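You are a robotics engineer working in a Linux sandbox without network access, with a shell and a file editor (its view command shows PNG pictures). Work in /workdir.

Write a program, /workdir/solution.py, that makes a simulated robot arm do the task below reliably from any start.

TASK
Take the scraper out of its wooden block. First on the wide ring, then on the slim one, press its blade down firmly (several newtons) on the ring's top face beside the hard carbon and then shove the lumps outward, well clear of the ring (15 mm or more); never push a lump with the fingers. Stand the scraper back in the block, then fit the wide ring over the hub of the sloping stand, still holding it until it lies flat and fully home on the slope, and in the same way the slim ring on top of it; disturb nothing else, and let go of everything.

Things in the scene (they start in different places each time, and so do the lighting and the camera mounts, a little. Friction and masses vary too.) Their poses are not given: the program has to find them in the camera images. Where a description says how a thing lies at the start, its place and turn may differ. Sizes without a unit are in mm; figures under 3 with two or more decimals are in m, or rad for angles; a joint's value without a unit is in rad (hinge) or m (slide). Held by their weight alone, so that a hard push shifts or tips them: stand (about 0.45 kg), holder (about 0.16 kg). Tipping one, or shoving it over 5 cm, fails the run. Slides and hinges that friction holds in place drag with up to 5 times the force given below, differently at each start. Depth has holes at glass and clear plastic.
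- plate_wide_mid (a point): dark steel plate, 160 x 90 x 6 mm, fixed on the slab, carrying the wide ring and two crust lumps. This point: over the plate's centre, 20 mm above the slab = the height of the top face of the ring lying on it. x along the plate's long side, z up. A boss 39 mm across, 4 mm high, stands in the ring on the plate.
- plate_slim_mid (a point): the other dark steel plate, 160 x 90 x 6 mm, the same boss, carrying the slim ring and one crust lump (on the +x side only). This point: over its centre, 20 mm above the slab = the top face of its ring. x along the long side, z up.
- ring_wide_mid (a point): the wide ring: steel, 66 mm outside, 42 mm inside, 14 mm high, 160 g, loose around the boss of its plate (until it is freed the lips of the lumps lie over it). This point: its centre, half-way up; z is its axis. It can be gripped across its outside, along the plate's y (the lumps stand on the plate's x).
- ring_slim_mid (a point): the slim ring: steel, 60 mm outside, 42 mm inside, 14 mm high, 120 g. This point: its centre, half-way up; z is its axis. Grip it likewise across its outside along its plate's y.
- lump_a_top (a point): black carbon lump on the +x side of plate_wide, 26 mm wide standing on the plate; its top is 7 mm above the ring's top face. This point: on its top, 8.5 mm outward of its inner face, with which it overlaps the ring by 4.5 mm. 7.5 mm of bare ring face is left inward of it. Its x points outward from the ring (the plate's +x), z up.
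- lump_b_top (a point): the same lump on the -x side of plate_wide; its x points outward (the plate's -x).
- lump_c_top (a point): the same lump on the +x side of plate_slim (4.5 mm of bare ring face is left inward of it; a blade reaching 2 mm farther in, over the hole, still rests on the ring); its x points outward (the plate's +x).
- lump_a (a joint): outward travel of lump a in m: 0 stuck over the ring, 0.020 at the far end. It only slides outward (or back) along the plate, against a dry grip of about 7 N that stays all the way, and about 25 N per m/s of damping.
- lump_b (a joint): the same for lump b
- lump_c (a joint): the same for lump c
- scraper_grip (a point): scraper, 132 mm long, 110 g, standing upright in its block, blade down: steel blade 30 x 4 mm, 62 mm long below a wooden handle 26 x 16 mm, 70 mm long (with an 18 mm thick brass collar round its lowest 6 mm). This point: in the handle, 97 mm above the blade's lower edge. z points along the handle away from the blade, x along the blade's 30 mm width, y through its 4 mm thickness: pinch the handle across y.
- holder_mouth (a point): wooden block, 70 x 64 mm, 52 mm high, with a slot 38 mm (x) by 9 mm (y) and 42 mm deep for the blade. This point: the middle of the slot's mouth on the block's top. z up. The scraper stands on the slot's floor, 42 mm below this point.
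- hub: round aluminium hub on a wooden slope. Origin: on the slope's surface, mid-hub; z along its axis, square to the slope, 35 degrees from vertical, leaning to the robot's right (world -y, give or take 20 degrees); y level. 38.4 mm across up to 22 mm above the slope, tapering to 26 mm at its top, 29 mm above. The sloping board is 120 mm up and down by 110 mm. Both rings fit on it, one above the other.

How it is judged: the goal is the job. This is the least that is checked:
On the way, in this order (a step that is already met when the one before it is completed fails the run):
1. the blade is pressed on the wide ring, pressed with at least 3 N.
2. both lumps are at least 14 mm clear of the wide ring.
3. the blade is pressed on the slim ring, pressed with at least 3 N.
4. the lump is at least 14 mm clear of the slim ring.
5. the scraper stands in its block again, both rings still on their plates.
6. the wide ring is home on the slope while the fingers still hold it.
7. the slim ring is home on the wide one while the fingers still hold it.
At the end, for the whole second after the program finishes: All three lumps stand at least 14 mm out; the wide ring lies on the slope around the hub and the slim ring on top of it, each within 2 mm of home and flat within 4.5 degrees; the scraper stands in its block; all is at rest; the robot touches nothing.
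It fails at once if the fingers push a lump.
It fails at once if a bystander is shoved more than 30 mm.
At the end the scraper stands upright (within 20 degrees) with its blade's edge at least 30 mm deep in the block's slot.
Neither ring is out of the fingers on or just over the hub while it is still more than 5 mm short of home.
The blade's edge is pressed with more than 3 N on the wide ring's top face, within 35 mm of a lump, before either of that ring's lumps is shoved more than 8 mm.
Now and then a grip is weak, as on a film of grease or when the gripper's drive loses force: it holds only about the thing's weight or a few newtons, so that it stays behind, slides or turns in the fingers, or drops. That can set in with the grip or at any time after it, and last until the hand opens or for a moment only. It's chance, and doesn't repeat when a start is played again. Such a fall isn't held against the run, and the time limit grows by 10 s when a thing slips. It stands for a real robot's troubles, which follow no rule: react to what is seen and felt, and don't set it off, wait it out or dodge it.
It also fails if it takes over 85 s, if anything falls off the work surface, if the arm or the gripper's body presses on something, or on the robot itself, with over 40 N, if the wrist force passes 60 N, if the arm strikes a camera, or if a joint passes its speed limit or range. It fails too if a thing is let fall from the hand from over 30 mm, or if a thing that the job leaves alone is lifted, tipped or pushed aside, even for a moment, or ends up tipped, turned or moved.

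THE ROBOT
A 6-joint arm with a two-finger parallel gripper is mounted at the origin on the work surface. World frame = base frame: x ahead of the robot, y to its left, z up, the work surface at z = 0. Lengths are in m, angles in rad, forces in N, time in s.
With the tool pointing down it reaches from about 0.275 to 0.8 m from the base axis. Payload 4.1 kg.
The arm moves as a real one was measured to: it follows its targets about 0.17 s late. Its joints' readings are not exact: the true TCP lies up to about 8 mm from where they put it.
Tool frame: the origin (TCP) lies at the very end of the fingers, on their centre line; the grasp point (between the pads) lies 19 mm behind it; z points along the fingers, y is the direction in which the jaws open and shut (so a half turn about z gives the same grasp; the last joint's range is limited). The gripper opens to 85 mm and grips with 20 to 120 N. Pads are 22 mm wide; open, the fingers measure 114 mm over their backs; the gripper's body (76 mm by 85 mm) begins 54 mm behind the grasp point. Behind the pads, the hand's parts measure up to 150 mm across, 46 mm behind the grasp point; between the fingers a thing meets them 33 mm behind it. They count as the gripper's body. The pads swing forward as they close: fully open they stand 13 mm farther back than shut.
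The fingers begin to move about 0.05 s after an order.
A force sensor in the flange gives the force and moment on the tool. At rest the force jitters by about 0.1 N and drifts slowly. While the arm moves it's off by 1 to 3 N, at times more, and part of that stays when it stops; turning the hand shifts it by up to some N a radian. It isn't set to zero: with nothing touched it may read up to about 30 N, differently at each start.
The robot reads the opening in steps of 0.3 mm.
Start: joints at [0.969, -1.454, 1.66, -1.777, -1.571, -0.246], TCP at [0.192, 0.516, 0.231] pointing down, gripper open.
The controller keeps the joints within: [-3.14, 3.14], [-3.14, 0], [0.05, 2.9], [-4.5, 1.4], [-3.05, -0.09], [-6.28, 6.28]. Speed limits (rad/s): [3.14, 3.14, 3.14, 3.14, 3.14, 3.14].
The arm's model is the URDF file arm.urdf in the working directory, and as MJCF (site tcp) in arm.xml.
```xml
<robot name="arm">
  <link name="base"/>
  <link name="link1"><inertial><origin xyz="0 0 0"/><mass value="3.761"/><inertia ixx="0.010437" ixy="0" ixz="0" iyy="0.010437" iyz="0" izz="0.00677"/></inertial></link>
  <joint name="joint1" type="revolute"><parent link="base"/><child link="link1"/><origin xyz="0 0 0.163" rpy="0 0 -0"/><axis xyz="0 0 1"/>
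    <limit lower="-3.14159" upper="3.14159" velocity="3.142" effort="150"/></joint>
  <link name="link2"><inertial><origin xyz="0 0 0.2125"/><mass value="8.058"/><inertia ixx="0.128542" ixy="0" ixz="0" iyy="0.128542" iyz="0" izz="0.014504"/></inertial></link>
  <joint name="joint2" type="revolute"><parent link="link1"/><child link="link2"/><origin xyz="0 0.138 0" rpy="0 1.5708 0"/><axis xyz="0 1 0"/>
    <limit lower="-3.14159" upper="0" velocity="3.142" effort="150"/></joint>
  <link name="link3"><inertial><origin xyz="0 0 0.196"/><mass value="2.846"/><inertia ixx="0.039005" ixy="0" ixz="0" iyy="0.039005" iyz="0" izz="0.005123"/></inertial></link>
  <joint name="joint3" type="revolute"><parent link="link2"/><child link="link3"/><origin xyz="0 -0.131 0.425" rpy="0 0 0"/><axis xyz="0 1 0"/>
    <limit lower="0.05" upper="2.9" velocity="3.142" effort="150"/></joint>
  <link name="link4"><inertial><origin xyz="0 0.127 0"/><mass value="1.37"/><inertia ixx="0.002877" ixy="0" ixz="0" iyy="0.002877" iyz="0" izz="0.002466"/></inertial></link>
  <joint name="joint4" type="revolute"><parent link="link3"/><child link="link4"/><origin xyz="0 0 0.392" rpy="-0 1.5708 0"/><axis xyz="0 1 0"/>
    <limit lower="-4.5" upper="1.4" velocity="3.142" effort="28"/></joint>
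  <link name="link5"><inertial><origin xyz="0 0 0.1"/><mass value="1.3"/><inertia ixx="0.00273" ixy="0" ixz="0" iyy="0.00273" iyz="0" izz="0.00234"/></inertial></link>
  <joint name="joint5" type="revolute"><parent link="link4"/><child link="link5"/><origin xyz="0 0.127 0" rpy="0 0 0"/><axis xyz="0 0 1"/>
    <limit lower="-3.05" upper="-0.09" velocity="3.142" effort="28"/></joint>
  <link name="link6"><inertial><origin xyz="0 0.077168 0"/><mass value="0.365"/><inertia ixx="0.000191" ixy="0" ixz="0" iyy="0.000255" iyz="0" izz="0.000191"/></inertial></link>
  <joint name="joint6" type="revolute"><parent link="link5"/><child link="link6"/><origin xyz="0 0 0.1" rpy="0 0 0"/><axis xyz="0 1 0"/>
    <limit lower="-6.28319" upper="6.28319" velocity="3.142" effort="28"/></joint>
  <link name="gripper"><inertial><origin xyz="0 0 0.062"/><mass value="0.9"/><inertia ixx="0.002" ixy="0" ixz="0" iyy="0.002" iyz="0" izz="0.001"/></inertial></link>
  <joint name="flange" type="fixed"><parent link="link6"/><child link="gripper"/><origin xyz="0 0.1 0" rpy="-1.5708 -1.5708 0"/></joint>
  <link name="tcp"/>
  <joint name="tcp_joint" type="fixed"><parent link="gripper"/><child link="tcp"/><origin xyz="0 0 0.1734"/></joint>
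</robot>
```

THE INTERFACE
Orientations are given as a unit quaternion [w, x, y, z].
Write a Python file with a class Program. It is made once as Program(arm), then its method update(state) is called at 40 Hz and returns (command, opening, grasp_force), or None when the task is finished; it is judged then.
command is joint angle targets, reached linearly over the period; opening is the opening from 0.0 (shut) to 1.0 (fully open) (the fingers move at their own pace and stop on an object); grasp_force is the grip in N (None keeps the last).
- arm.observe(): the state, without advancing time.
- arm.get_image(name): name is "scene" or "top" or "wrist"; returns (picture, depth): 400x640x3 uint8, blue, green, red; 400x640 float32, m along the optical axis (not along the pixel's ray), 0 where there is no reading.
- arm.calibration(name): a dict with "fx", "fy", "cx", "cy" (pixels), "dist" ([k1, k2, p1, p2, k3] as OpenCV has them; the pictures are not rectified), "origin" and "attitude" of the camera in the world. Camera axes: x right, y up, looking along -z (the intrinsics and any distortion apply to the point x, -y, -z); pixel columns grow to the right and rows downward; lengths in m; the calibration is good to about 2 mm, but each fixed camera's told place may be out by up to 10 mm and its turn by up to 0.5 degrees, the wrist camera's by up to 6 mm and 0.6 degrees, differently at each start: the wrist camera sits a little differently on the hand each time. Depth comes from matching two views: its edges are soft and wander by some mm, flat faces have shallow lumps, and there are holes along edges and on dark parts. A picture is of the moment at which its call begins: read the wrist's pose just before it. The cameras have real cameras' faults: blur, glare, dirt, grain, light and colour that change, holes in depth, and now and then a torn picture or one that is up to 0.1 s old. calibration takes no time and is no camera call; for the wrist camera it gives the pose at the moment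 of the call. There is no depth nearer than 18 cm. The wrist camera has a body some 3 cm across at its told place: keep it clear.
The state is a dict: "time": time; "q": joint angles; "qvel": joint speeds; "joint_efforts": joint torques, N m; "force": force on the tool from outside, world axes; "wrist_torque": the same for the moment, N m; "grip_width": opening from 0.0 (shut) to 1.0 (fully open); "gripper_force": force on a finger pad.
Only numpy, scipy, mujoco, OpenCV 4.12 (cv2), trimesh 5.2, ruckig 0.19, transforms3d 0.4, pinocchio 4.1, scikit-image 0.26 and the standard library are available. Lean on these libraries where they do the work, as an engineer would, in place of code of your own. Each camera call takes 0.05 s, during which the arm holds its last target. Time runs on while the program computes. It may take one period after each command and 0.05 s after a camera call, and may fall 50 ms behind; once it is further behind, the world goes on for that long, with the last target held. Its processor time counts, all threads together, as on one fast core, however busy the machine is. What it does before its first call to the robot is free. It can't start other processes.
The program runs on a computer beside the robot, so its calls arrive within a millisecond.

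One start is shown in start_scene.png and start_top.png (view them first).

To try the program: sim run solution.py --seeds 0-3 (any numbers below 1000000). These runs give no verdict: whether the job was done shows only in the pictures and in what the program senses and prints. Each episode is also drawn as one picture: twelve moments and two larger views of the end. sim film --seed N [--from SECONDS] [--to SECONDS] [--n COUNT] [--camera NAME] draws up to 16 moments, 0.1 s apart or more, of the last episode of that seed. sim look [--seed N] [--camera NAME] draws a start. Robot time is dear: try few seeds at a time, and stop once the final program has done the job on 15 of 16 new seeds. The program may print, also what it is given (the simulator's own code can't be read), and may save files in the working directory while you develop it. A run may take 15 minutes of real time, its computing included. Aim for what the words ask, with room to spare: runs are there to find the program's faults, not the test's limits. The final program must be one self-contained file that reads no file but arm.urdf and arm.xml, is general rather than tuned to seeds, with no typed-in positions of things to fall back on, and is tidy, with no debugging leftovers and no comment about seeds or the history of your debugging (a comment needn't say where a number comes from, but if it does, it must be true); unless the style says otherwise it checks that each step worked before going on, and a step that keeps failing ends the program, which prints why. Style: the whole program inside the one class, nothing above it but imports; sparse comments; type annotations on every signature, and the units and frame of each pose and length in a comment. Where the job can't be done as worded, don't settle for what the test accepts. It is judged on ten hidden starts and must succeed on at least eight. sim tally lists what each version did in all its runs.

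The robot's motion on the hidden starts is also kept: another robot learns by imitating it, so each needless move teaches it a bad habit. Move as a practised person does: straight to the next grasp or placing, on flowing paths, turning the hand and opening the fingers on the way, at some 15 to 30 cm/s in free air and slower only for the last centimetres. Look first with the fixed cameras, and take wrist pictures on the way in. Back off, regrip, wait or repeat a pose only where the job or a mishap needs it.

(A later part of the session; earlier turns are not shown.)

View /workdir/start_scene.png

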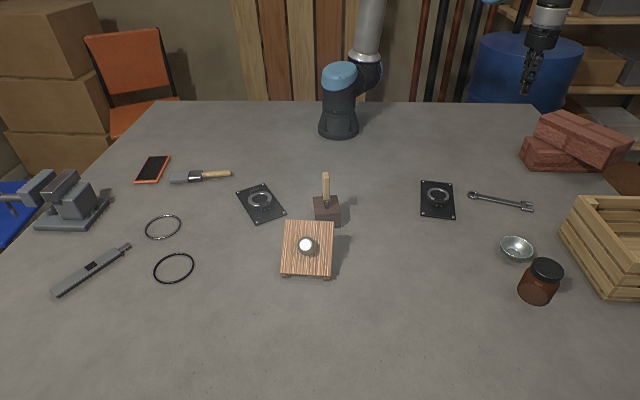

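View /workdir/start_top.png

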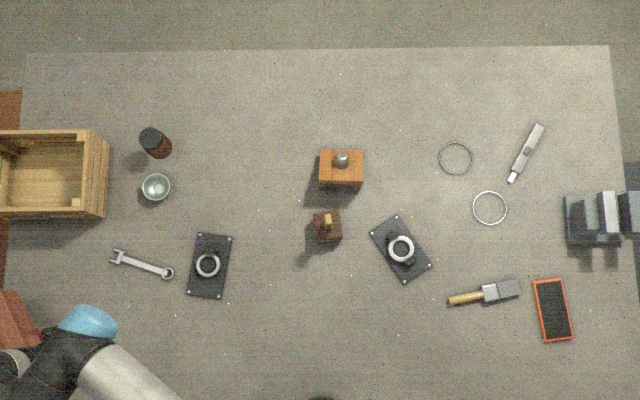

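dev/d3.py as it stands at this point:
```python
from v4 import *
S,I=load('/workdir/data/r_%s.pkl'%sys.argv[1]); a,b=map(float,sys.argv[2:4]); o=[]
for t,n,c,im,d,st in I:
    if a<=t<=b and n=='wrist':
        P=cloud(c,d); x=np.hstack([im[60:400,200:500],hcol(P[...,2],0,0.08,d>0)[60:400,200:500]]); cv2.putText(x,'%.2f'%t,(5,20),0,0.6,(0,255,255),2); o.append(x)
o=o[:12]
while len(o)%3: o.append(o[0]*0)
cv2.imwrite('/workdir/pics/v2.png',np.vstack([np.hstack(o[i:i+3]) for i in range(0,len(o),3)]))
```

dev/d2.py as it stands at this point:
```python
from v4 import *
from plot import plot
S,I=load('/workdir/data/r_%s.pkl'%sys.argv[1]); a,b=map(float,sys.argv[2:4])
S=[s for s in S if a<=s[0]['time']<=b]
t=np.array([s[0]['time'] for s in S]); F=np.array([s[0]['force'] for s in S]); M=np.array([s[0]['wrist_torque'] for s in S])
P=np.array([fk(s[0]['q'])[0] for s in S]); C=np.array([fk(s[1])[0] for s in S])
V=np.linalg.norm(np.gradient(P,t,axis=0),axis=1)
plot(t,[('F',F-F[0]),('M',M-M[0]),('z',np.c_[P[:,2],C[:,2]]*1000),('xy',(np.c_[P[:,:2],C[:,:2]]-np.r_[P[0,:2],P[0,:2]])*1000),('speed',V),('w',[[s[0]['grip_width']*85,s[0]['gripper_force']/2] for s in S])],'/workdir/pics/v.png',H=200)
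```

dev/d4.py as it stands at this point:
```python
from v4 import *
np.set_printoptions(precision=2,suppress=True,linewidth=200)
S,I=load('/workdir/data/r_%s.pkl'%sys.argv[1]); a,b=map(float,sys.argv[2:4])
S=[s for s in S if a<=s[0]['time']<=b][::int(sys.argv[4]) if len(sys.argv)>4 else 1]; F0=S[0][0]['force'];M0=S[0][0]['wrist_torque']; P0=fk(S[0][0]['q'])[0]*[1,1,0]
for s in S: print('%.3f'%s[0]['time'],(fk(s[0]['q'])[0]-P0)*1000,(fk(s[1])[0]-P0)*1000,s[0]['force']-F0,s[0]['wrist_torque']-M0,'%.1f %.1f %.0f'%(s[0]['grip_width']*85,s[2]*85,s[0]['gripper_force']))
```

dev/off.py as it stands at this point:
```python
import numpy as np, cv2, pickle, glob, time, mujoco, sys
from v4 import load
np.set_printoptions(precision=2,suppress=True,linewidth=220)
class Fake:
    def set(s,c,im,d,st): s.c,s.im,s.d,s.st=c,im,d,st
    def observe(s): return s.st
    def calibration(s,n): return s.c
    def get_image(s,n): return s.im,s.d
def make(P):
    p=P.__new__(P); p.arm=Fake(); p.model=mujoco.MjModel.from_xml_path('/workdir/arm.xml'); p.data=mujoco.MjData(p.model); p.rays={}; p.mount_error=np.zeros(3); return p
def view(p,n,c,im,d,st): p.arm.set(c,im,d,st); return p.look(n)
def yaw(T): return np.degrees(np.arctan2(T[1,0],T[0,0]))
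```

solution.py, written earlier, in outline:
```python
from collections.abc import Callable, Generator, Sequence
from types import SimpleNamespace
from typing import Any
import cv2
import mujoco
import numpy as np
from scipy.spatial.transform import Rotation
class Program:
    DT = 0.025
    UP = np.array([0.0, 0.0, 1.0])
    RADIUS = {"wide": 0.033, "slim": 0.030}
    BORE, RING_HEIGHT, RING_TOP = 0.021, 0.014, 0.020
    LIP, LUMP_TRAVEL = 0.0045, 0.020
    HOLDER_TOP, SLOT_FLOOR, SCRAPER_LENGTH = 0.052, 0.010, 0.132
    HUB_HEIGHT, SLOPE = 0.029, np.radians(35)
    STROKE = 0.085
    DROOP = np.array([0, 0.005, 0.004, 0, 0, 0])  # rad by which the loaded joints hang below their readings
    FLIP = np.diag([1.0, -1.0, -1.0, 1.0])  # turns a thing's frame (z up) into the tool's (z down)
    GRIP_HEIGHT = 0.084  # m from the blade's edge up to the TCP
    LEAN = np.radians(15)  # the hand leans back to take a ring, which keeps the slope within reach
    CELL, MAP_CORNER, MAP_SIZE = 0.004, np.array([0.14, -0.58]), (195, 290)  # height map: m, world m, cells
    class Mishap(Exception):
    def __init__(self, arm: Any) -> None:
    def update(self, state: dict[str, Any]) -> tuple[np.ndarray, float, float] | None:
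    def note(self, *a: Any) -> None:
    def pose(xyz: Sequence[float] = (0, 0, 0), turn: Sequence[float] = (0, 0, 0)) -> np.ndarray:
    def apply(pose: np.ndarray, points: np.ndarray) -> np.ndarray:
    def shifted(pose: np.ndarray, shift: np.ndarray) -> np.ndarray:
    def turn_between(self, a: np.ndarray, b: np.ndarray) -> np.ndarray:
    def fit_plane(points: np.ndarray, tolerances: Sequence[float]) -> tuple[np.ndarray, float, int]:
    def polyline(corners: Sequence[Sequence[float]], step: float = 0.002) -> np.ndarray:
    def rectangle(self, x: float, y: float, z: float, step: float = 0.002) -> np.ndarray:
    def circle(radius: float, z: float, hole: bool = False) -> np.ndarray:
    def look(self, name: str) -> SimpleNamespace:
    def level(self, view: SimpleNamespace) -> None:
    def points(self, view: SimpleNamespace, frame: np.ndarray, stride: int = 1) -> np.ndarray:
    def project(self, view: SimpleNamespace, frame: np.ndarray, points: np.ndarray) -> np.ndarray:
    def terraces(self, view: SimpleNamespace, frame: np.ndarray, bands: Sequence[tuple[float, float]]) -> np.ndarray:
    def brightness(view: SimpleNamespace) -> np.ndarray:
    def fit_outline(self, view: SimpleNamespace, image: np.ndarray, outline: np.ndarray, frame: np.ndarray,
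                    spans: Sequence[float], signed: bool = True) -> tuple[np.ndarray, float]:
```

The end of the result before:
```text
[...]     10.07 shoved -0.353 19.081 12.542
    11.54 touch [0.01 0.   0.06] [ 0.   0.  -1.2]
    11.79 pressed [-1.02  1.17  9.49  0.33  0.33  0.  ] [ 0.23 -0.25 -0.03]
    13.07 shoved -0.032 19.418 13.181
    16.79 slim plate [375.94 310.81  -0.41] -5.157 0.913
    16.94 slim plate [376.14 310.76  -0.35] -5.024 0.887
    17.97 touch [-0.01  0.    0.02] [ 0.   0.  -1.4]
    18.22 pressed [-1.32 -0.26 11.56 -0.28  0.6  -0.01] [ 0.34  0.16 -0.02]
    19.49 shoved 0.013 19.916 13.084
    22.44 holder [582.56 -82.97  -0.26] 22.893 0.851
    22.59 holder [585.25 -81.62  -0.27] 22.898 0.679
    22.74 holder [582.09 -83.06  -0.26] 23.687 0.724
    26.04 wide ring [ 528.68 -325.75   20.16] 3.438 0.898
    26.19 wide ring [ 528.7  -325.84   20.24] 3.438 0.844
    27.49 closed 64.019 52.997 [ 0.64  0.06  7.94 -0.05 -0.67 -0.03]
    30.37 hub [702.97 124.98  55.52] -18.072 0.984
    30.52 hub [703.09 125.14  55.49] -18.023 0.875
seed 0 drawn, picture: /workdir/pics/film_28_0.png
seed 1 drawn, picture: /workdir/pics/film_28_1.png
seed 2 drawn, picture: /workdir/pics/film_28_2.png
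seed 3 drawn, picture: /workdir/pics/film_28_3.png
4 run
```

```bash
cd /workdir/dev; python3 d3.py 92729 6.9 28; cp ../pics/v2.png ../pics/a.png; python3 d3.py 07665 7.5 31; cp ../pics/v2.png ../pics/b.png;  python3 d3.py 20229 22 33; python3 d2.py 07665 4 31; python3 d4.py 92729 4.4 8.6 6; python3 d4.py 20229 26.9 32 6;python3 d4.py 20229 31.5 32
```

View /workdir/pics/film_28_1.png

View /workdir/pics/b.png

View /workdir/pics/v.png

View /workdir/pics/v2.png

```text
4.408 [ 0.    0.   97.12] [ 0.03 -0.03 96.91] [0. 0. 0.] [0. 0. 0.] 26.7 0.0 0
4.558 [ 0.19 -0.06 97.18] [ 0.03 -0.03 96.98] [-0.59  0.05  3.88] [ 0.02  0.3  -0.  ] 14.7 0.0 117
4.708 [ 0.17 -0.06 97.22] [ 0.01 -0.03 99.31] [-0.01 -0.61  2.06] [-0.03  0.14  0.  ] 14.7 0.0 117
4.858 [-0.17 -0.01 99.56] [ -0.13  -0.01 115.7 ] [ 0.82  0.16 -1.39] [-0.01 -0.02 -0.01] 15.7 0.0 5
5.008 [ -0.22  -0.   113.46] [ -0.38  -0.05 144.49] [-0.22 -0.22 -1.19] [ 0.02  0.02 -0.01] 16.0 0.0 4
5.158 [ -0.08  -0.28 138.92] [ -0.65  -4.49 170.68] [ 0.11 -1.31 -0.49] [0.05 0.02 0.  ] 15.7 0.0 3
5.308 [ -0.13  -4.41 164.37] [ -0.86 -19.16 181.52] [-0.58  0.48  0.16] [0.07 0.01 0.  ] 0.5 0.0 0
5.458 [ -0.44 -17.06 178.04] [ -1.03 -40.82 182.06] [-0.49  0.42  0.04] [ 0.07  0.02 -0.01] 0.0 0.0 0
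5.608 [ -0.76 -36.72 181.4 ] [ -1.21 -63.13 182.06] [-1.84  1.47 -0.85] [ 0.04  0.03 -0.01] 0.0 0.0 0
5.758 [ -0.95 -58.56 181.97] [ -1.39 -85.45 182.06] [-3.92  1.79 -1.03] [ 0.05  0.02 -0.02] 0.0 0.0 0
5.908 [ -1.14 -80.79 182.05] [  -1.57 -107.76  182.07] [-5.74  3.21 -1.33] [ 0.07  0.03 -0.03] 0.0 0.0 0
6.058 [  -1.33 -103.08  182.07] [  -1.75 -130.06  182.09] [-4.73  1.7   1.3 ] [ 0.08  0.03 -0.03] 0.0 0.0 0
6.208 [  -1.5  -125.36  182.1 ] [  -1.92 -150.64  182.11] [-6.63  4.6   0.59] [ 0.1   0.02 -0.02] 0.0 0.0 0
6.358 [  -1.71 -145.78  182.11] [  -2.02 -162.46  182.12] [-7.05  5.54 -1.01] [ 0.06  0.01 -0.01] 0.0 0.0 0
6.508 [  -1.93 -159.05  182.09] [  -2.02 -164.92  179.34] [-6.35  4.87 -0.35] [ 0.06  0.   -0.01] 0.0 0.0 0
6.658 [  -1.91 -163.87  179.24] [  -1.96 -164.95  171.17] [-7.29  5.62 -0.01] [ 0.11 -0.   -0.01] 0.0 0.0 0
6.808 [  -1.96 -164.77  172.61] [  -1.91 -164.98  164.6 ] [-6.79  6.65 -0.91] [ 0.12 -0.01 -0.  ] 0.0 0.0 0
7.058 [  -1.87 -164.98  163.12] [  -1.79 -165.02  156.82] [-6.61  5.79 -0.72] [ 0.13 -0.01 -0.01] 0.0 0.0 0
7.208 [  -1.59 -165.03  157.23] [   0.21 -165.36  140.96] [-7.63  5.81 -0.02] [ 0.13  0.   -0.  ] 0.0 0.0 0
7.358 [   0.09 -165.38  143.72] [   2.49 -165.73  123.89] [-8.67  5.69  0.86] [ 0.13 -0.01 -0.01] 0.0 0.0 0
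7.508 [   1.91 -165.65  127.9 ] [   2.71 -165.79  115.07] [-7.18  5.1   0.26] [ 0.12 -0.02 -0.01] 0.0 0.0 0
7.658 [   2.57 -165.78  117.28] [   2.76 -165.82  108.59] [-7.63  5.07  0.24] [ 0.13 -0.   -0.  ] 0.0 0.0 0
7.808 [   2.71 -165.81  110.45] [   2.77 -165.83  107.15] [-7.    6.35  0.29] [ 0.13 -0.01 -0.  ] 0.0 0.0 0
7.958 [   2.74 -165.81  107.7 ] [   2.78 -165.83  105.95] [-6.58  5.84 -0.09] [ 0.12 -0.01 -0.01] 0.0 0.0 0
8.108 [   2.77 -165.83  106.25] [   2.79 -165.84  104.75] [-6.75  5.9   0.17] [ 0.12 -0.01 -0.  ] 0.0 0.0 0
8.258 [   2.79 -165.84  105.01] [   2.8  -165.84  103.55] [-7.05  5.9   0.06] [ 0.12  0.   -0.  ] 0.0 0.0 0
8.408 [   2.81 -165.84  103.81] [   2.81 -165.85  102.34] [-6.84  6.03  0.25] [ 0.13 -0.01 -0.  ] 0.0 0.0 0
8.558 [   2.8  -165.84  102.6 ] [   2.82 -165.85  101.14] [-7.21  5.9  -0.03] [ 0.13 -0.   -0.01] 0.0 0.0 0
26.917 [ 0.    0.   28.08] [ 0.36 -0.24 12.28] [0. 0. 0.] [0. 0. 0.] 80.0 80.0 0
27.067 [ 0.24 -0.16 15.36] [ 0.37 -0.26  9.37] [-0.1  -1.19  0.28] [-0.01  0.01 -0.  ] 80.0 80.0 0
27.217 [ 0.29 -0.2  10.44] [ 0.37 -0.26  9.37] [-0.16 -0.73  0.61] [-0.    0.01 -0.01] 80.0 0.0 0
27.367 [ 0.59 -0.45  9.89] [ 0.37 -0.26  9.64] [-0.79  0.61 24.67] [ 0.45 -1.01  0.09] 64.3 0.0 52
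27.567 [ 0.75 -0.6  10.43] [ 0.37 -0.25 10.15] [-0.09 -0.91  4.52] [-0.06 -0.34 -0.05] 64.0 0.0 54
27.717 [ 0.33 -0.21 10.39] [ 0.33 -0.21 17.52] [-0.02 -1.17  0.77] [-0.04  0.02 -0.01] 64.0 0.0 4
27.867 [ 0.18 -0.09 16.92] [ 0.22 -0.08 40.23] [-0.05 -0.75 -0.71] [-0.05  0.05 -0.02] 63.8 0.0 7
28.017 [ 0.23 -0.04 36.4 ] [ 1.44  3.76 70.16] [-0.26 -0.4  -1.05] [-0.03  0.03 -0.01] 47.2 0.0 0
28.167 [ 1.69  3.68 64.18] [  8.67  23.69 100.22] [ 0.68 -1.76 -0.5 ] [-0.11  0.05 -0.03] 23.7 0.0 0
28.317 [ 8.11 20.76 93.77] [ 21.89  59.7  130.27] [-0.55 -0.88  0.27] [-0.13  0.03 -0.04] 0.8 0.0 0
28.467 [ 20.21  52.66 123.69] [ 36.43  99.35 160.3 ] [-0.82  0.46 -0.34] [-0.06 -0.09 -0.01] 0.0 0.0 0
28.617 [ 34.49  90.85 153.67] [ 50.95 138.97 187.53] [-0.27 -0.68 -0.8 ] [-0.02 -0.18 -0.  ] 0.0 0.0 0
28.767 [ 49.04 130.23 180.84] [ 65.54 178.49 201.  ] [ 0.5  -1.04  3.15] [-0.01 -0.27  0.  ] 0.0 0.0 0
28.917 [ 63.46 169.8  196.89] [ 80.19 217.96 202.46] [-1.37  0.09 -0.55] [-0.02 -0.36  0.  ] 0.0 0.0 0
29.067 [ 77.89 209.36 201.55] [ 94.85 257.42 202.46] [ 0.11 -2.01  0.22] [-0.03 -0.43 -0.  ] 0.0 0.0 0
29.217 [ 92.48 248.81 202.4 ] [109.48 296.88 202.48] [-0.41 -1.52 -0.07] [-0.05 -0.53  0.  ] 0.0 0.0 0
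29.367 [107.14 288.27 202.6 ] [124.09 336.32 202.5 ] [-0.52 -2.06  2.09] [-0.06 -0.6   0.01] 0.0 0.0 0
29.517 [121.82 327.69 202.72] [138.68 375.76 202.53] [-1.81 -2.5  -0.33] [-0.08 -0.68  0.01] 0.0 0.0 0
29.667 [136.52 367.13 202.83] [153.19 415.02 202.57] [ 0.03 -0.88 -1.19] [-0.09 -0.77  0.01] 0.0 0.0 0
29.817 [151.03 406.08 202.93] [164.72 446.28 202.6 ] [ 0.09  0.01 -1.36] [-0.08 -0.86  0.01] 0.0 0.0 0
29.967 [162.62 438.23 202.76] [169.59 459.49 202.61] [-0.29 -1.51  1.78] [-0.02 -0.97 -0.02] 0.0 0.0 0
30.117 [168.32 455.16 202.13] [170.05 460.56 195.29] [ 0.2  -0.2   0.91] [-0.05 -0.96 -0.02] 0.0 0.0 0
30.267 [169.79 459.66 196.68] [170.11 460.56 188.85] [-1.05 -0.83  0.24] [-0.13 -0.96  0.01] 0.0 0.0 0
30.467 [170.08 460.48 188.08] [170.18 460.56 181.37] [-0.34 -2.07 -0.33] [-0.15 -0.96  0.02] 0.0 0.0 0
30.667 [170.2  460.55 181.24] [171.46 459.83 171.21] [-0.32 -1.22  0.9 ] [-0.14 -0.94  0.02] 0.0 0.0 0
30.817 [171.71 459.8  172.44] [177.81 456.04 149.93] [-0.53 -0.22  1.99] [-0.11 -0.88  0.02] 0.0 0.0 0
30.967 [176.94 456.73 153.94] [185.13 451.67 126.52] [-1.12 -0.66  1.08] [-0.14 -0.93  0.02] 0.0 0.0 0
31.117 [183.83 452.56 131.33] [192.42 447.3  104.8 ] [-0.79 -1.39  0.65] [-0.16 -0.96  0.02] 0.0 0.0 0
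31.267 [190.84 448.28 109.93] [196.44 444.75  93.7 ] [-0.82 -0.25 -0.61] [-0.18 -0.99  0.02] 0.0 0.0 0
31.417 [194.92 445.5   96.58] [193.14 445.77  87.81] [-0.26 -1.01 -0.05] [-0.2  -1.03  0.03] 0.0 0.0 0
31.567 [193.44 445.78  89.2 ] [189.12 447.1   81.64] [-0.12 -1.25  0.67] [-0.17 -0.98  0.02] 0.0 0.0 0
31.717 [190.87 446.58  84.27] [185.09 448.43  75.47] [ 8.86 -5.59 26.92] [-0.42 -0.73  0.14] -0.0 0.0 14
31.517 [ 0.    0.   91.41] [-3.88  1.22 83.69] [0. 0. 0.] [0. 0. 0.] 0.0 0.0 0
31.542 [-0.42  0.15 90.29] [-4.55  1.45 82.66] [-0.29 -0.57  0.19] [ 0.   -0.   -0.01] 0.0 0.0 0
31.567 [-0.9   0.34 89.2 ] [-5.22  1.67 81.64] [-0.12 -1.08  0.87] [ 0.02  0.01 -0.  ] 0.0 0.0 0
31.592 [-1.42  0.48 88.14] [-5.89  1.89 80.61] [-0.03 -0.95  0.77] [ 0.    0.01 -0.  ] 0.0 0.0 0
31.617 [-1.97  0.65 87.08] [-6.56  2.11 79.58] [-0.5  -0.77  0.67] [0.01 0.01 0.  ] 0.0 0.0 0
31.642 [-2.56  0.81 86.03] [-7.23  2.33 78.55] [-0.17 -0.97  0.64] [ 0.01  0.01 -0.  ] 0.0 0.0 0
31.667 [-3.16  1.01 85.  ] [-7.9   2.55 77.52] [ 2.49 -1.65  7.92] [-0.05 -0.05  0.01] -0.0 0.0 5
31.692 [-3.4   1.11 84.38] [-8.57  2.77 76.49] [ 6.36 -3.71 23.14] [-0.06  0.44  0.07] -0.0 0.0 11
31.717 [-3.47  1.14 84.27] [-9.24  3.   75.47] [ 8.87 -5.42 27.12] [-0.24  0.26  0.11] -0.0 0.0 14
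31.742 [-3.63  1.2  84.07] [-9.91  3.22 74.44] [ 9.9  -5.58 33.96] [-0.09  0.65  0.11] -0.0 0.0 17
31.767 [-3.87  1.3  83.85] [-10.58   3.44  73.41] [11.96 -7.25 41.65] [-0.14  0.8   0.14] -0.0 0.0 21
31.792 [-4.09  1.38 83.66] [-11.25   3.66  72.38] [13.29 -7.52 48.49] [-0.15  0.94  0.17] -0.0 0.0 24
31.817 [-4.31  1.48 83.46] [-11.93   3.88  71.35] [15.52 -8.31 55.79] [-0.18  1.09  0.19] 0.0 0.0 28
31.842 [-4.53  1.56 83.29] [-12.6    4.1   70.32] [17.7  -9.24 62.47] [-0.19  1.22  0.21] 0.0 0.0 31
```

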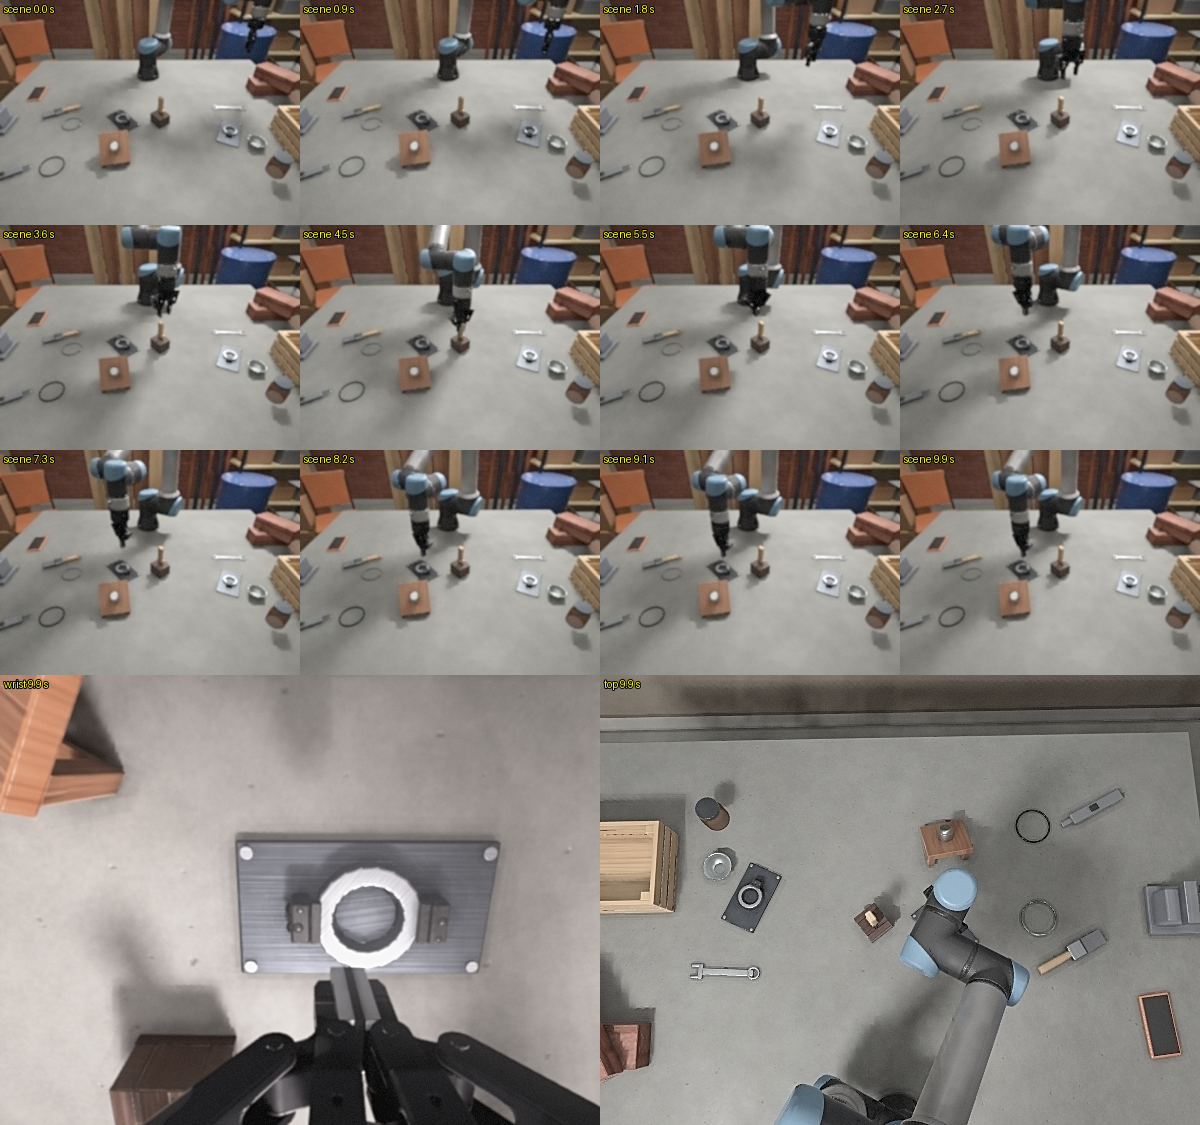

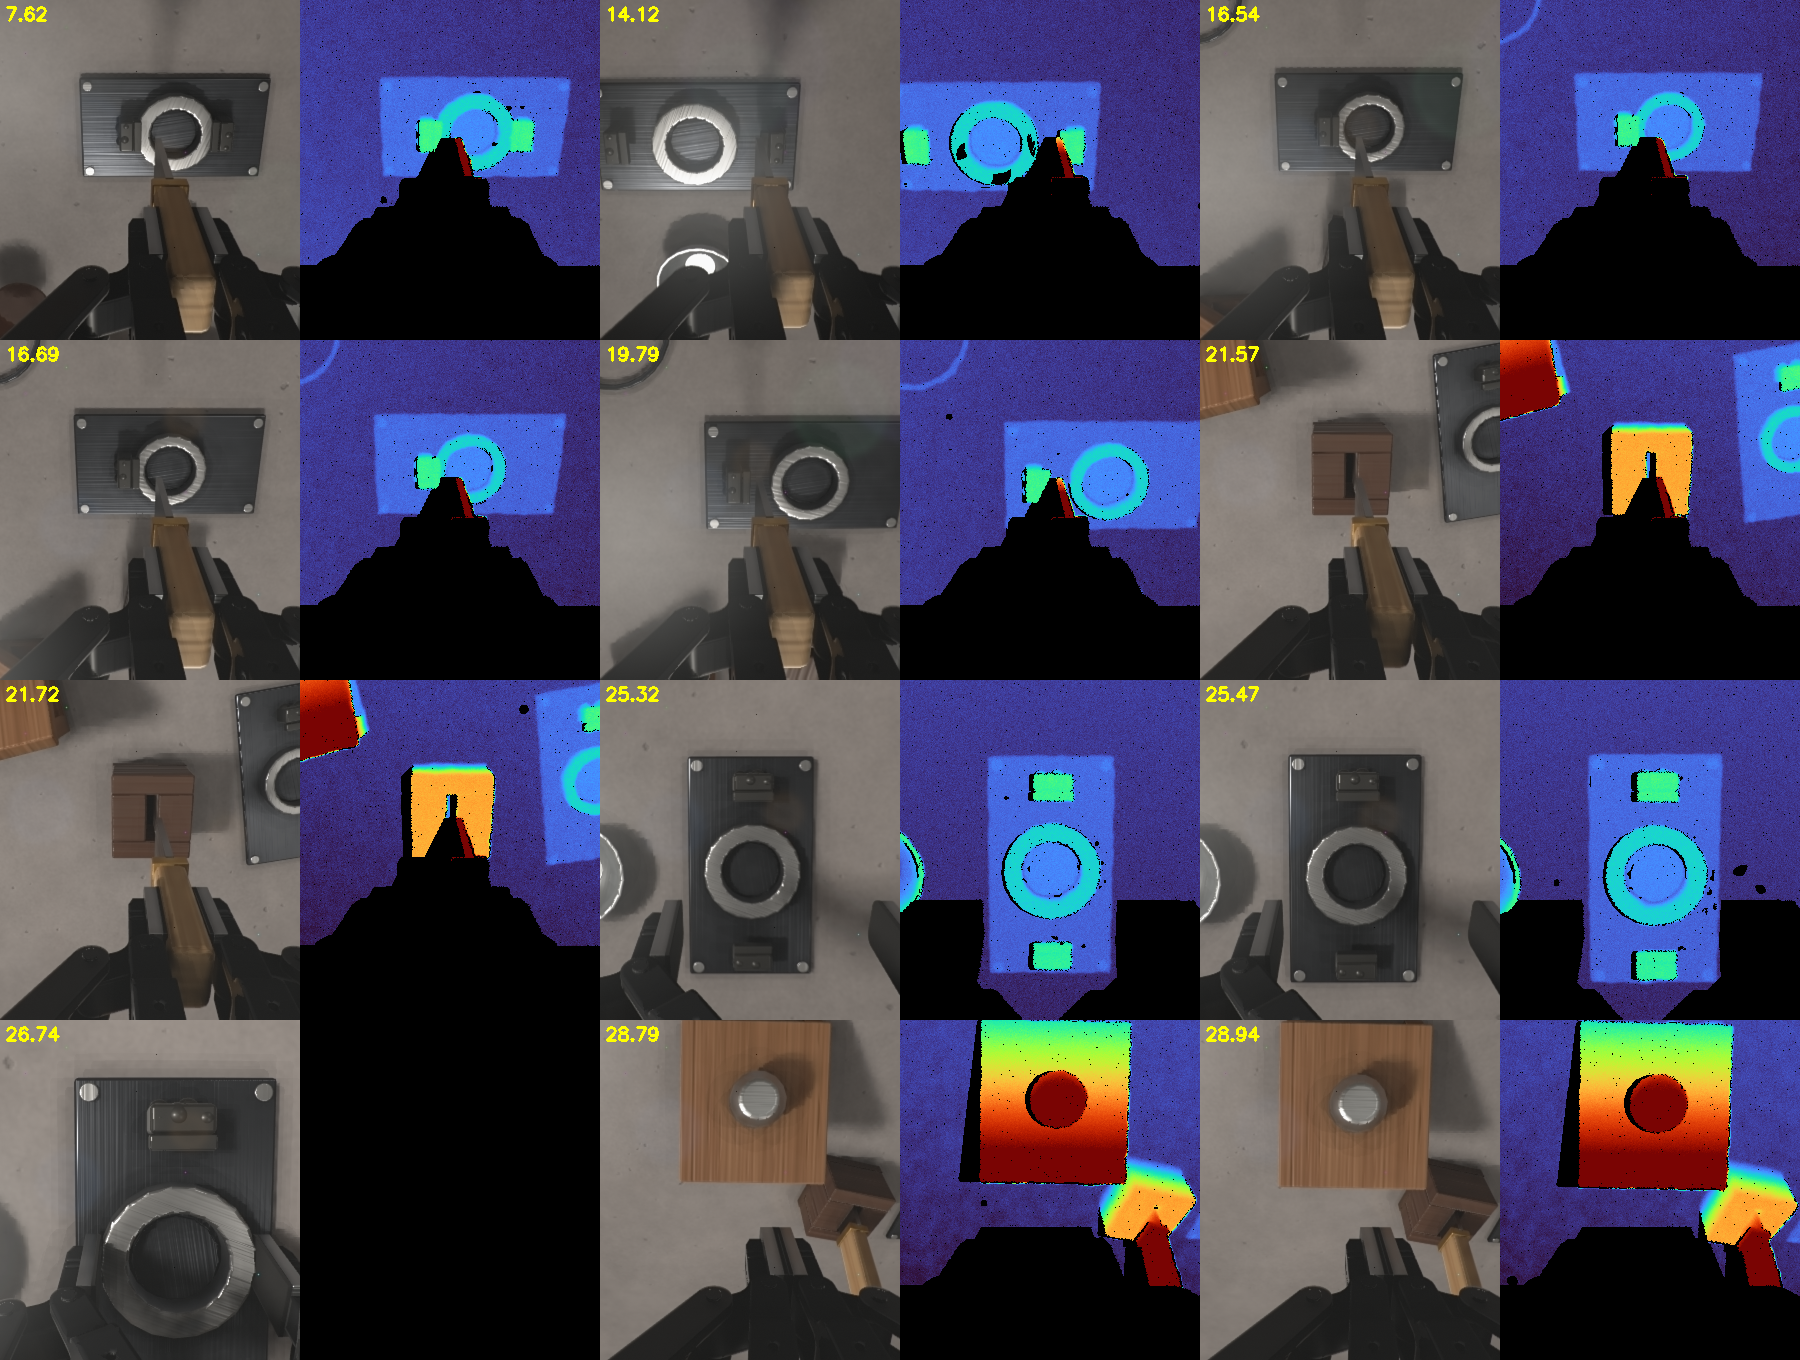

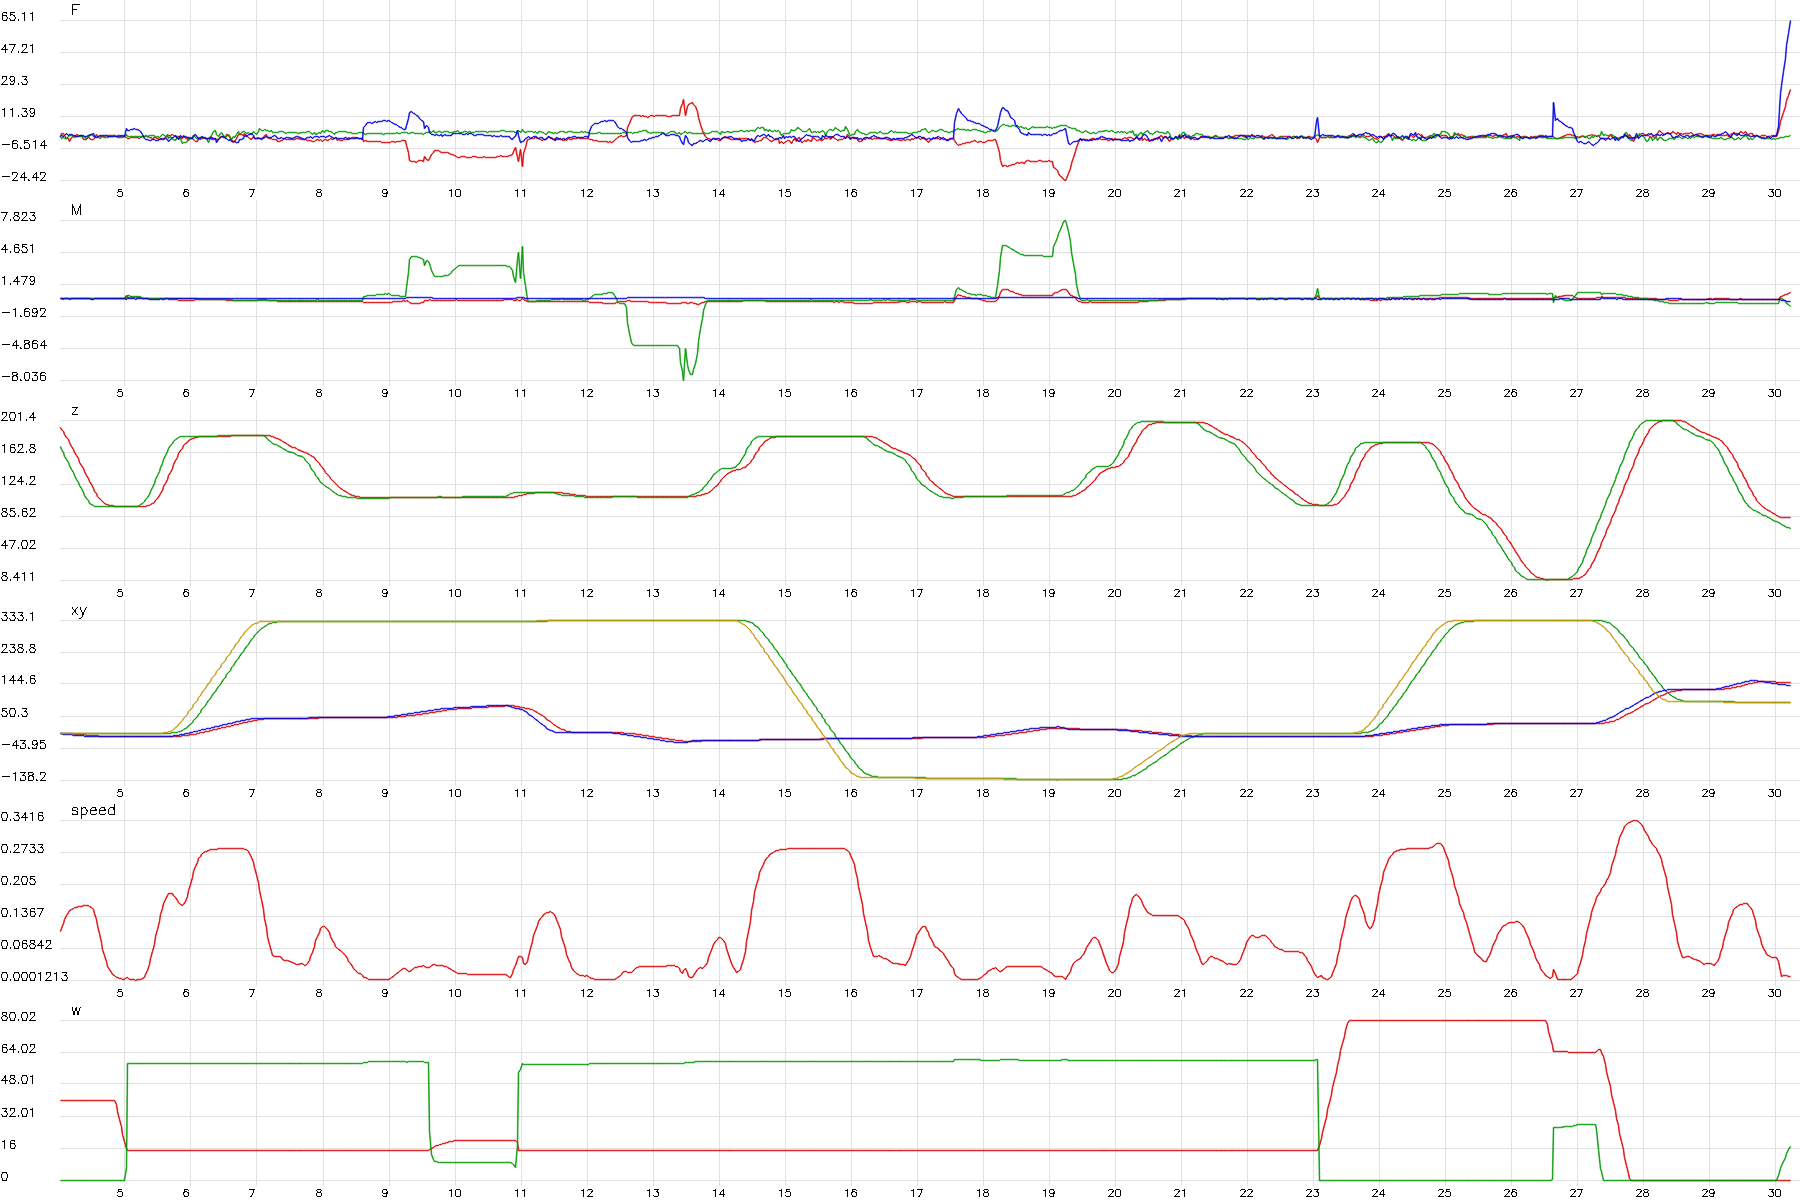

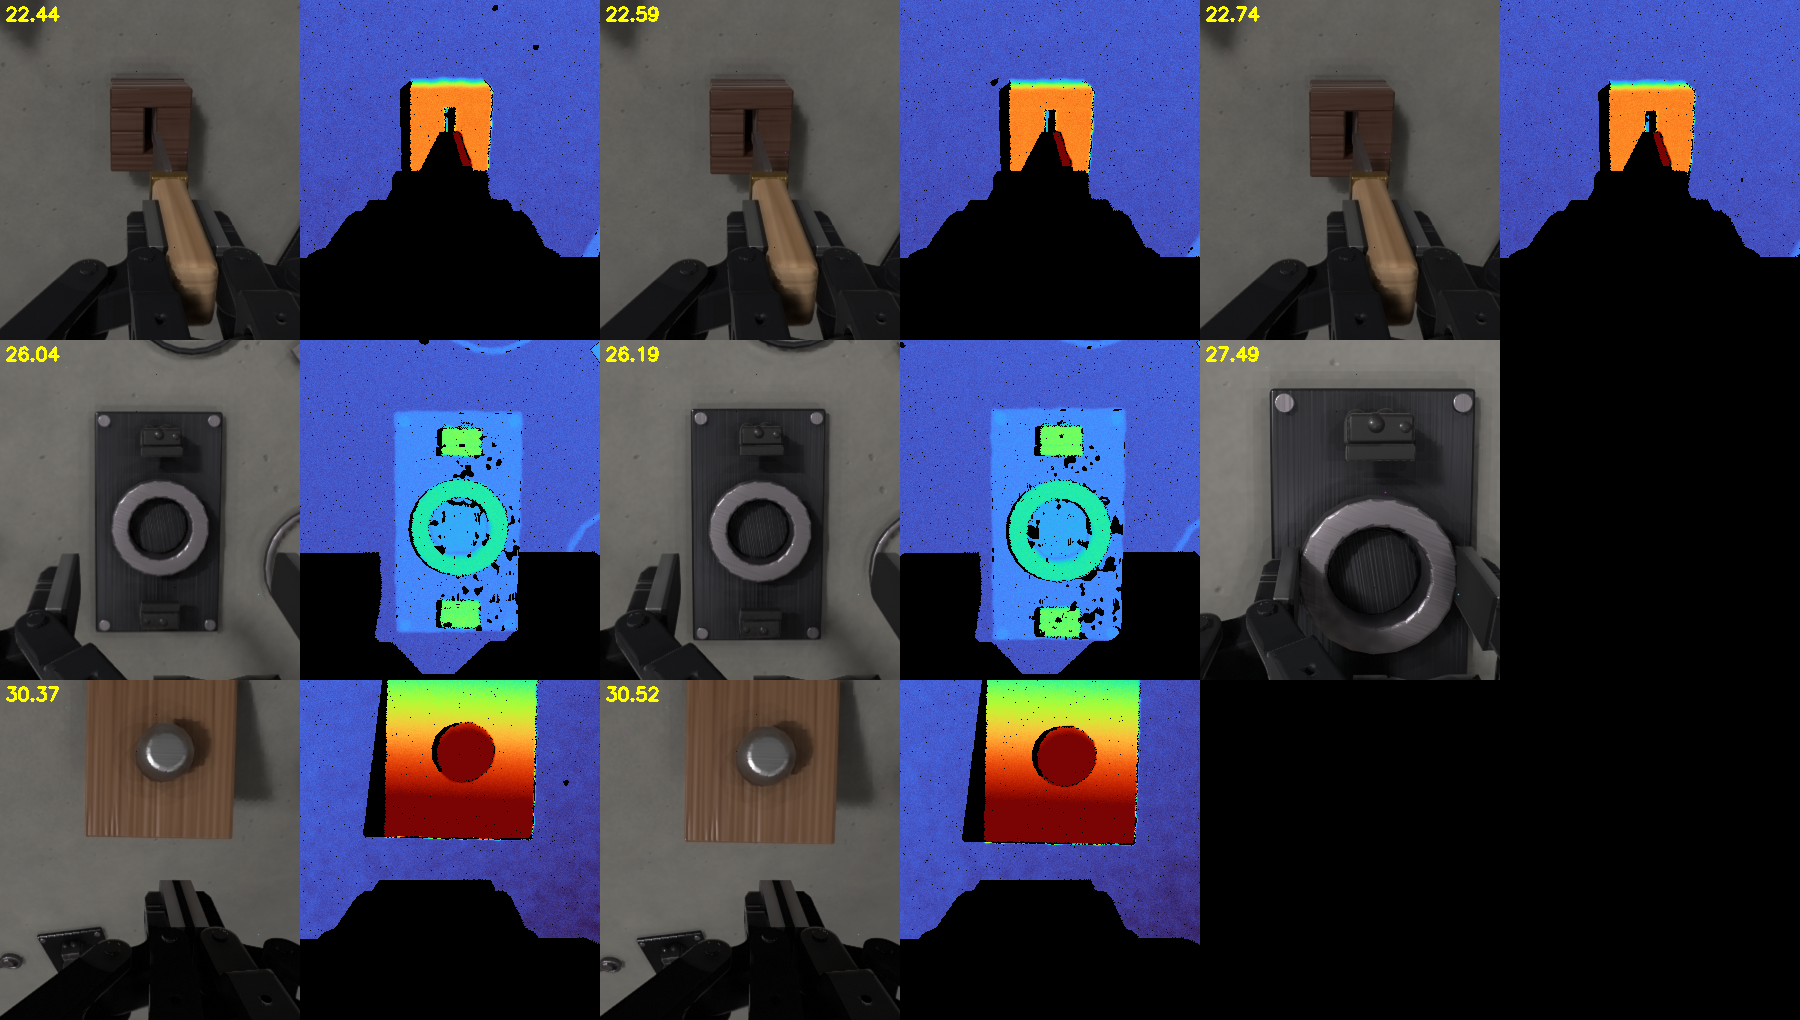

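```bash
cd /workdir/dev; cat > t3.py <<'E'
from off import *
sys.path.insert(0,'/workdir')
from solution import Program
p=make(Program); out=[]
for tag in ['15182','07665','20229']:
    S,I=load('/workdir/data/r_%s.pkl'%tag); p.mount_error=np.zeros(3); first=True; print(tag)
    for t,n,c,im,d,st in I:
        if n!='wrist': continue
        v=view(p,n,c,im,d,st); w=st['grip_width']*85
        if first: p.mount_error=p.measure_mount(v)[0]; first=False; continue
        if 13<w<17:
            Q=p.points(v,v.hand); W=p.points(v,np.eye(4))
            Q=Q[(abs(Q[:,1])<0.008)&(abs(Q[:,0])<0.06)&(Q[:,2]>0.02)&(Q[:,2]<0.1)]
            k=(Q[:,2]>0.05)&(Q[:,2]<0.075); a=np.polyfit(Q[k,2]-0.084,Q[k,0],1)
            print('%.2f'%t,len(Q),'z',np.percentile(Q[:,2],[1,90,95,98,100])*1000,'y',np.percentile(Q[k,1],[5,50,95])*1000,'x',a*[57.3,1000],np.std(Q[k,0]-np.polyval(a,Q[k,2]-.084))*1000)
            if t<8:
                im2=np.full((400,400,3),255,np.uint8)
                for q in Q: cv2.circle(im2,(int(100+q[0]*4000),int(q[2]*4000)),1,(0,0,0)); cv2.circle(im2,(int(300+q[1]*4000),int(q[2]*4000)),1,(0,0,255))
                out.append(im2)
        if 55<w<66:
            name='wide' if w>61 else 'slim'; G=v.hand@np.linalg.inv(p.ring_grip(name)); t0=time.time()
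            for sg in(True,False):
                R,s=p.fit_outline(v,p.brightness(v),p.ring_outline(name),G,(0.005,0,0.006,0,0.3,0),sg); E=np.linalg.inv(G)@R
                print('%.2f'%t,name,E[:3,3]*1000,np.degrees(E[0,2]).round(1),round(s,2),round(time.time()-t0,3),end=' | ')
            print()
            x=im.copy()
            for uv in p.project(v,G,np.concatenate([p.ring_outline(name),p.circle(.021,-.014)]))[:,0]: cv2.circle(x,tuple(np.round(uv).astype(int).tolist()),0,(0,255,0))
            out.append(cv2.resize(x[175:375,270:470],None,fx=2,fy=2))
while len(out)%5: out.append(out[0]*0)
cv2.imwrite('/workdir/pics/v.png',np.vstack([np.hstack(out[i:i+5]) for i in range(0,len(out),5)]))
E
OMP_NUM_THREADS=1 python3 t3.py; python3 d2.py 15182 28.5 32.5
```

```text
15182
3.35 slim [-3.08  0.    7.15] 22.9 0.07 0.006 | 3.35 slim [-2.98  0.    7.54] 21.1 0.08 0.011 | 
3.50 slim [-3.27 -0.    7.52] 20.5 0.09 0.006 | 3.50 slim [-3.27 -0.    7.52] 20.5 0.09 0.011 | 
7.12 257 z [25.89 77.8  81.95 91.92 97.36] y [-2.43 -0.64  4.04] x [-2.28 12.31] 3.026630137695617
7.28 233 z [26.08 75.02 79.8  87.57 92.8 ] y [-2.45 -1.    1.74] x [ 1.79 14.64] 1.8198194285942986
13.43 250 z [26.5  76.89 81.95 91.43 98.61] y [-2.37 -0.83  3.01] x [ 1.78 14.54] 1.9197245758242685
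15.68 241 z [25.73 75.55 79.63 84.2  99.97] y [-2.37 -0.77  2.36] x [ 0.42 14.  ] 1.997684945468615
15.82 247 z [25.88 76.18 78.23 83.09 97.04] y [-2.4  -0.66  2.58] x [ 1.05 13.99] 2.1800429122810403
19.00 258 z [26.48 77.42 81.38 92.61 98.16] y [-2.41 -0.61  3.02] x [-1.28 12.88] 2.5073988020632236
21.15 224 z [25.97 75.95 80.25 86.89 99.95] y [-2.43 -0.96  2.16] x [ 0.93 14.23] 1.9017289902906966
21.30 254 z [25.6  77.75 82.55 87.9  99.12] y [-2.34 -0.77  4.21] x [ 0.63 13.54] 2.747255256170205
26.25 wide [-0.57 -0.   -2.78] -1.4 0.51 0.006 | 26.25 wide [-0.49  0.   -3.1 ] -0.6 0.5 0.012 | 
28.55 wide [-0.68  0.    1.4 ] -4.3 0.45 0.006 | 28.55 wide [ 0.34 -0.   -6.4 ] -14.9 0.49 0.012 | 
28.70 wide [-0.84 -0.    1.03] -4.2 0.42 0.006 | 28.70 wide [ 0.29  0.   -6.51] -15.0 0.52 0.012 | 
30.98 wide [ 0.21 -0.   -4.16] 2.7 0.56 0.006 | 30.98 wide [-0.31 -0.   -3.93] 0.3 0.64 0.012 | 
35.08 slim [-0.59 -0.   -0.79] -4.0 0.59 0.006 | 35.08 slim [-0.59 -0.   -0.51] -4.6 0.63 0.011 | 
37.08 slim [-1.08  0.    0.8 ] -3.8 0.44 0.005 | 37.08 slim [ 0.18  0.   -6.22] -15.6 0.55 0.011 | 
37.23 slim [-1.07 -0.    0.74] -3.8 0.44 0.005 | 37.23 slim [ 0.29 -0.   -5.71] -16.0 0.52 0.011 | 
39.20 slim [ 0.13  0.   -3.63] 1.9 0.67 0.005 | 39.20 slim [ 0.02  0.   -3.74] 2.0 0.66 0.011 | 
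07665
3.59 slim [ 3.92  0.   -7.34] -6.7 0.12 0.006 | 3.59 slim [ 3.87  0.   -7.37] -6.7 0.12 0.011 | 
3.74 slim [ 1.33  0.   -7.78] -5.8 0.1 0.005 | 3.74 slim [ 1.29  0.   -7.97] -6.7 0.09 0.011 | 
7.47 259 z [24.63 74.33 78.2  82.47 97.84] y [-1.47 -0.01  2.31] x [ 0.36 14.95] 0.8438714822594187
7.62 263 z [24.44 75.68 80.22 87.49 98.87] y [-1.45  0.29  2.76] x [ 0.29 14.53] 0.9902671237512102
14.12 313 z [23.44 79.64 85.14 95.3  99.23] y [-1.11  0.52  3.24] x [-1.28 13.8 ] 1.358280108116218
16.54 278 z [23.34 74.48 80.36 85.6  96.77] y [-1.05  0.65  3.04] x [ 0.28 14.39] 0.9140411519922762
16.69 274 z [23.42 75.11 80.39 84.38 96.41] y [-0.97  0.54  2.91] x [-0.1  14.18] 1.0163079064494764
19.79 298 z [23.38 75.58 81.26 86.55 99.2 ] y [-0.98  0.62  2.83] x [ 0.19 14.38] 0.6463779170641039
21.57 290 z [23.49 75.61 80.89 88.74 94.47] y [-1.06  0.69  2.96] x [ 0.47 14.39] 1.2920809606319925
21.72 285 z [23.48 76.18 80.49 89.05 97.45] y [-1.    0.55  2.7 ] x [-0.48 14.12] 0.6785490498576644
26.74 wide [-0.35  0.   -3.45] 2.2 0.56 0.006 | 26.74 wide [-0.34  0.   -3.45] 2.2 0.58 0.012 | 
20229
3.77 slim [-4.63  0.    6.03] 22.6 0.09 0.006 | 3.77 slim [-3.79  0.    6.22] 23.4 0.09 0.011 | 
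3.92 slim [-4.28 -0.    8.46] 12.4 0.11 0.006 | 3.92 slim [-3.26 -0.    8.61] 17.3 0.09 0.012 | 
7.32 232 z [29.39 75.82 81.15 86.85 94.39] y [-1.94 -0.25  2.95] x [-0.31 14.39] 1.6838156352750595
7.47 241 z [28.89 77.98 82.49 87.62 97.14] y [-2.18 -0.46  3.43] x [ 1.21 14.79] 2.3947218482646195
13.72 235 z [28.78 78.61 84.21 90.12 99.55] y [-2.11 -0.53  1.98] x [-1.04 14.42] 1.38339798823302
16.79 236 z [29.12 77.95 82.36 92.15 99.9 ] y [-2.  -0.3  2.2] x [-0.07 14.6 ] 0.8590578348958691
16.94 242 z [29.16 77.74 81.15 86.24 91.75] y [-1.98 -0.23  3.12] x [ 1.79 14.66] 1.9850307418535613
20.14 257 z [28.74 81.02 87.34 95.75 99.8 ] y [-1.98 -0.07  3.33] x [-0.25 14.04] 2.238828562153765
22.44 234 z [28.65 76.5  80.83 84.76 89.17] y [-2.07 -0.44  2.04] x [ 1.25 14.95] 1.946453597206222
22.59 244 z [28.76 77.15 81.69 85.36 96.05] y [-1.9  -0.34  2.4 ] x [ 0.08 14.28] 1.5888207047745024
22.74 238 z [28.6  76.52 81.15 89.35 94.05] y [-2.14 -0.43  2.35] x [ 1.57 15.28] 1.218139789348173
27.49 wide [-0.85  0.   -2.19] -2.4 0.56 0.007 | 27.49 wide [-0.86  0.   -2.2 ] -2.4 0.62 0.013 |
```

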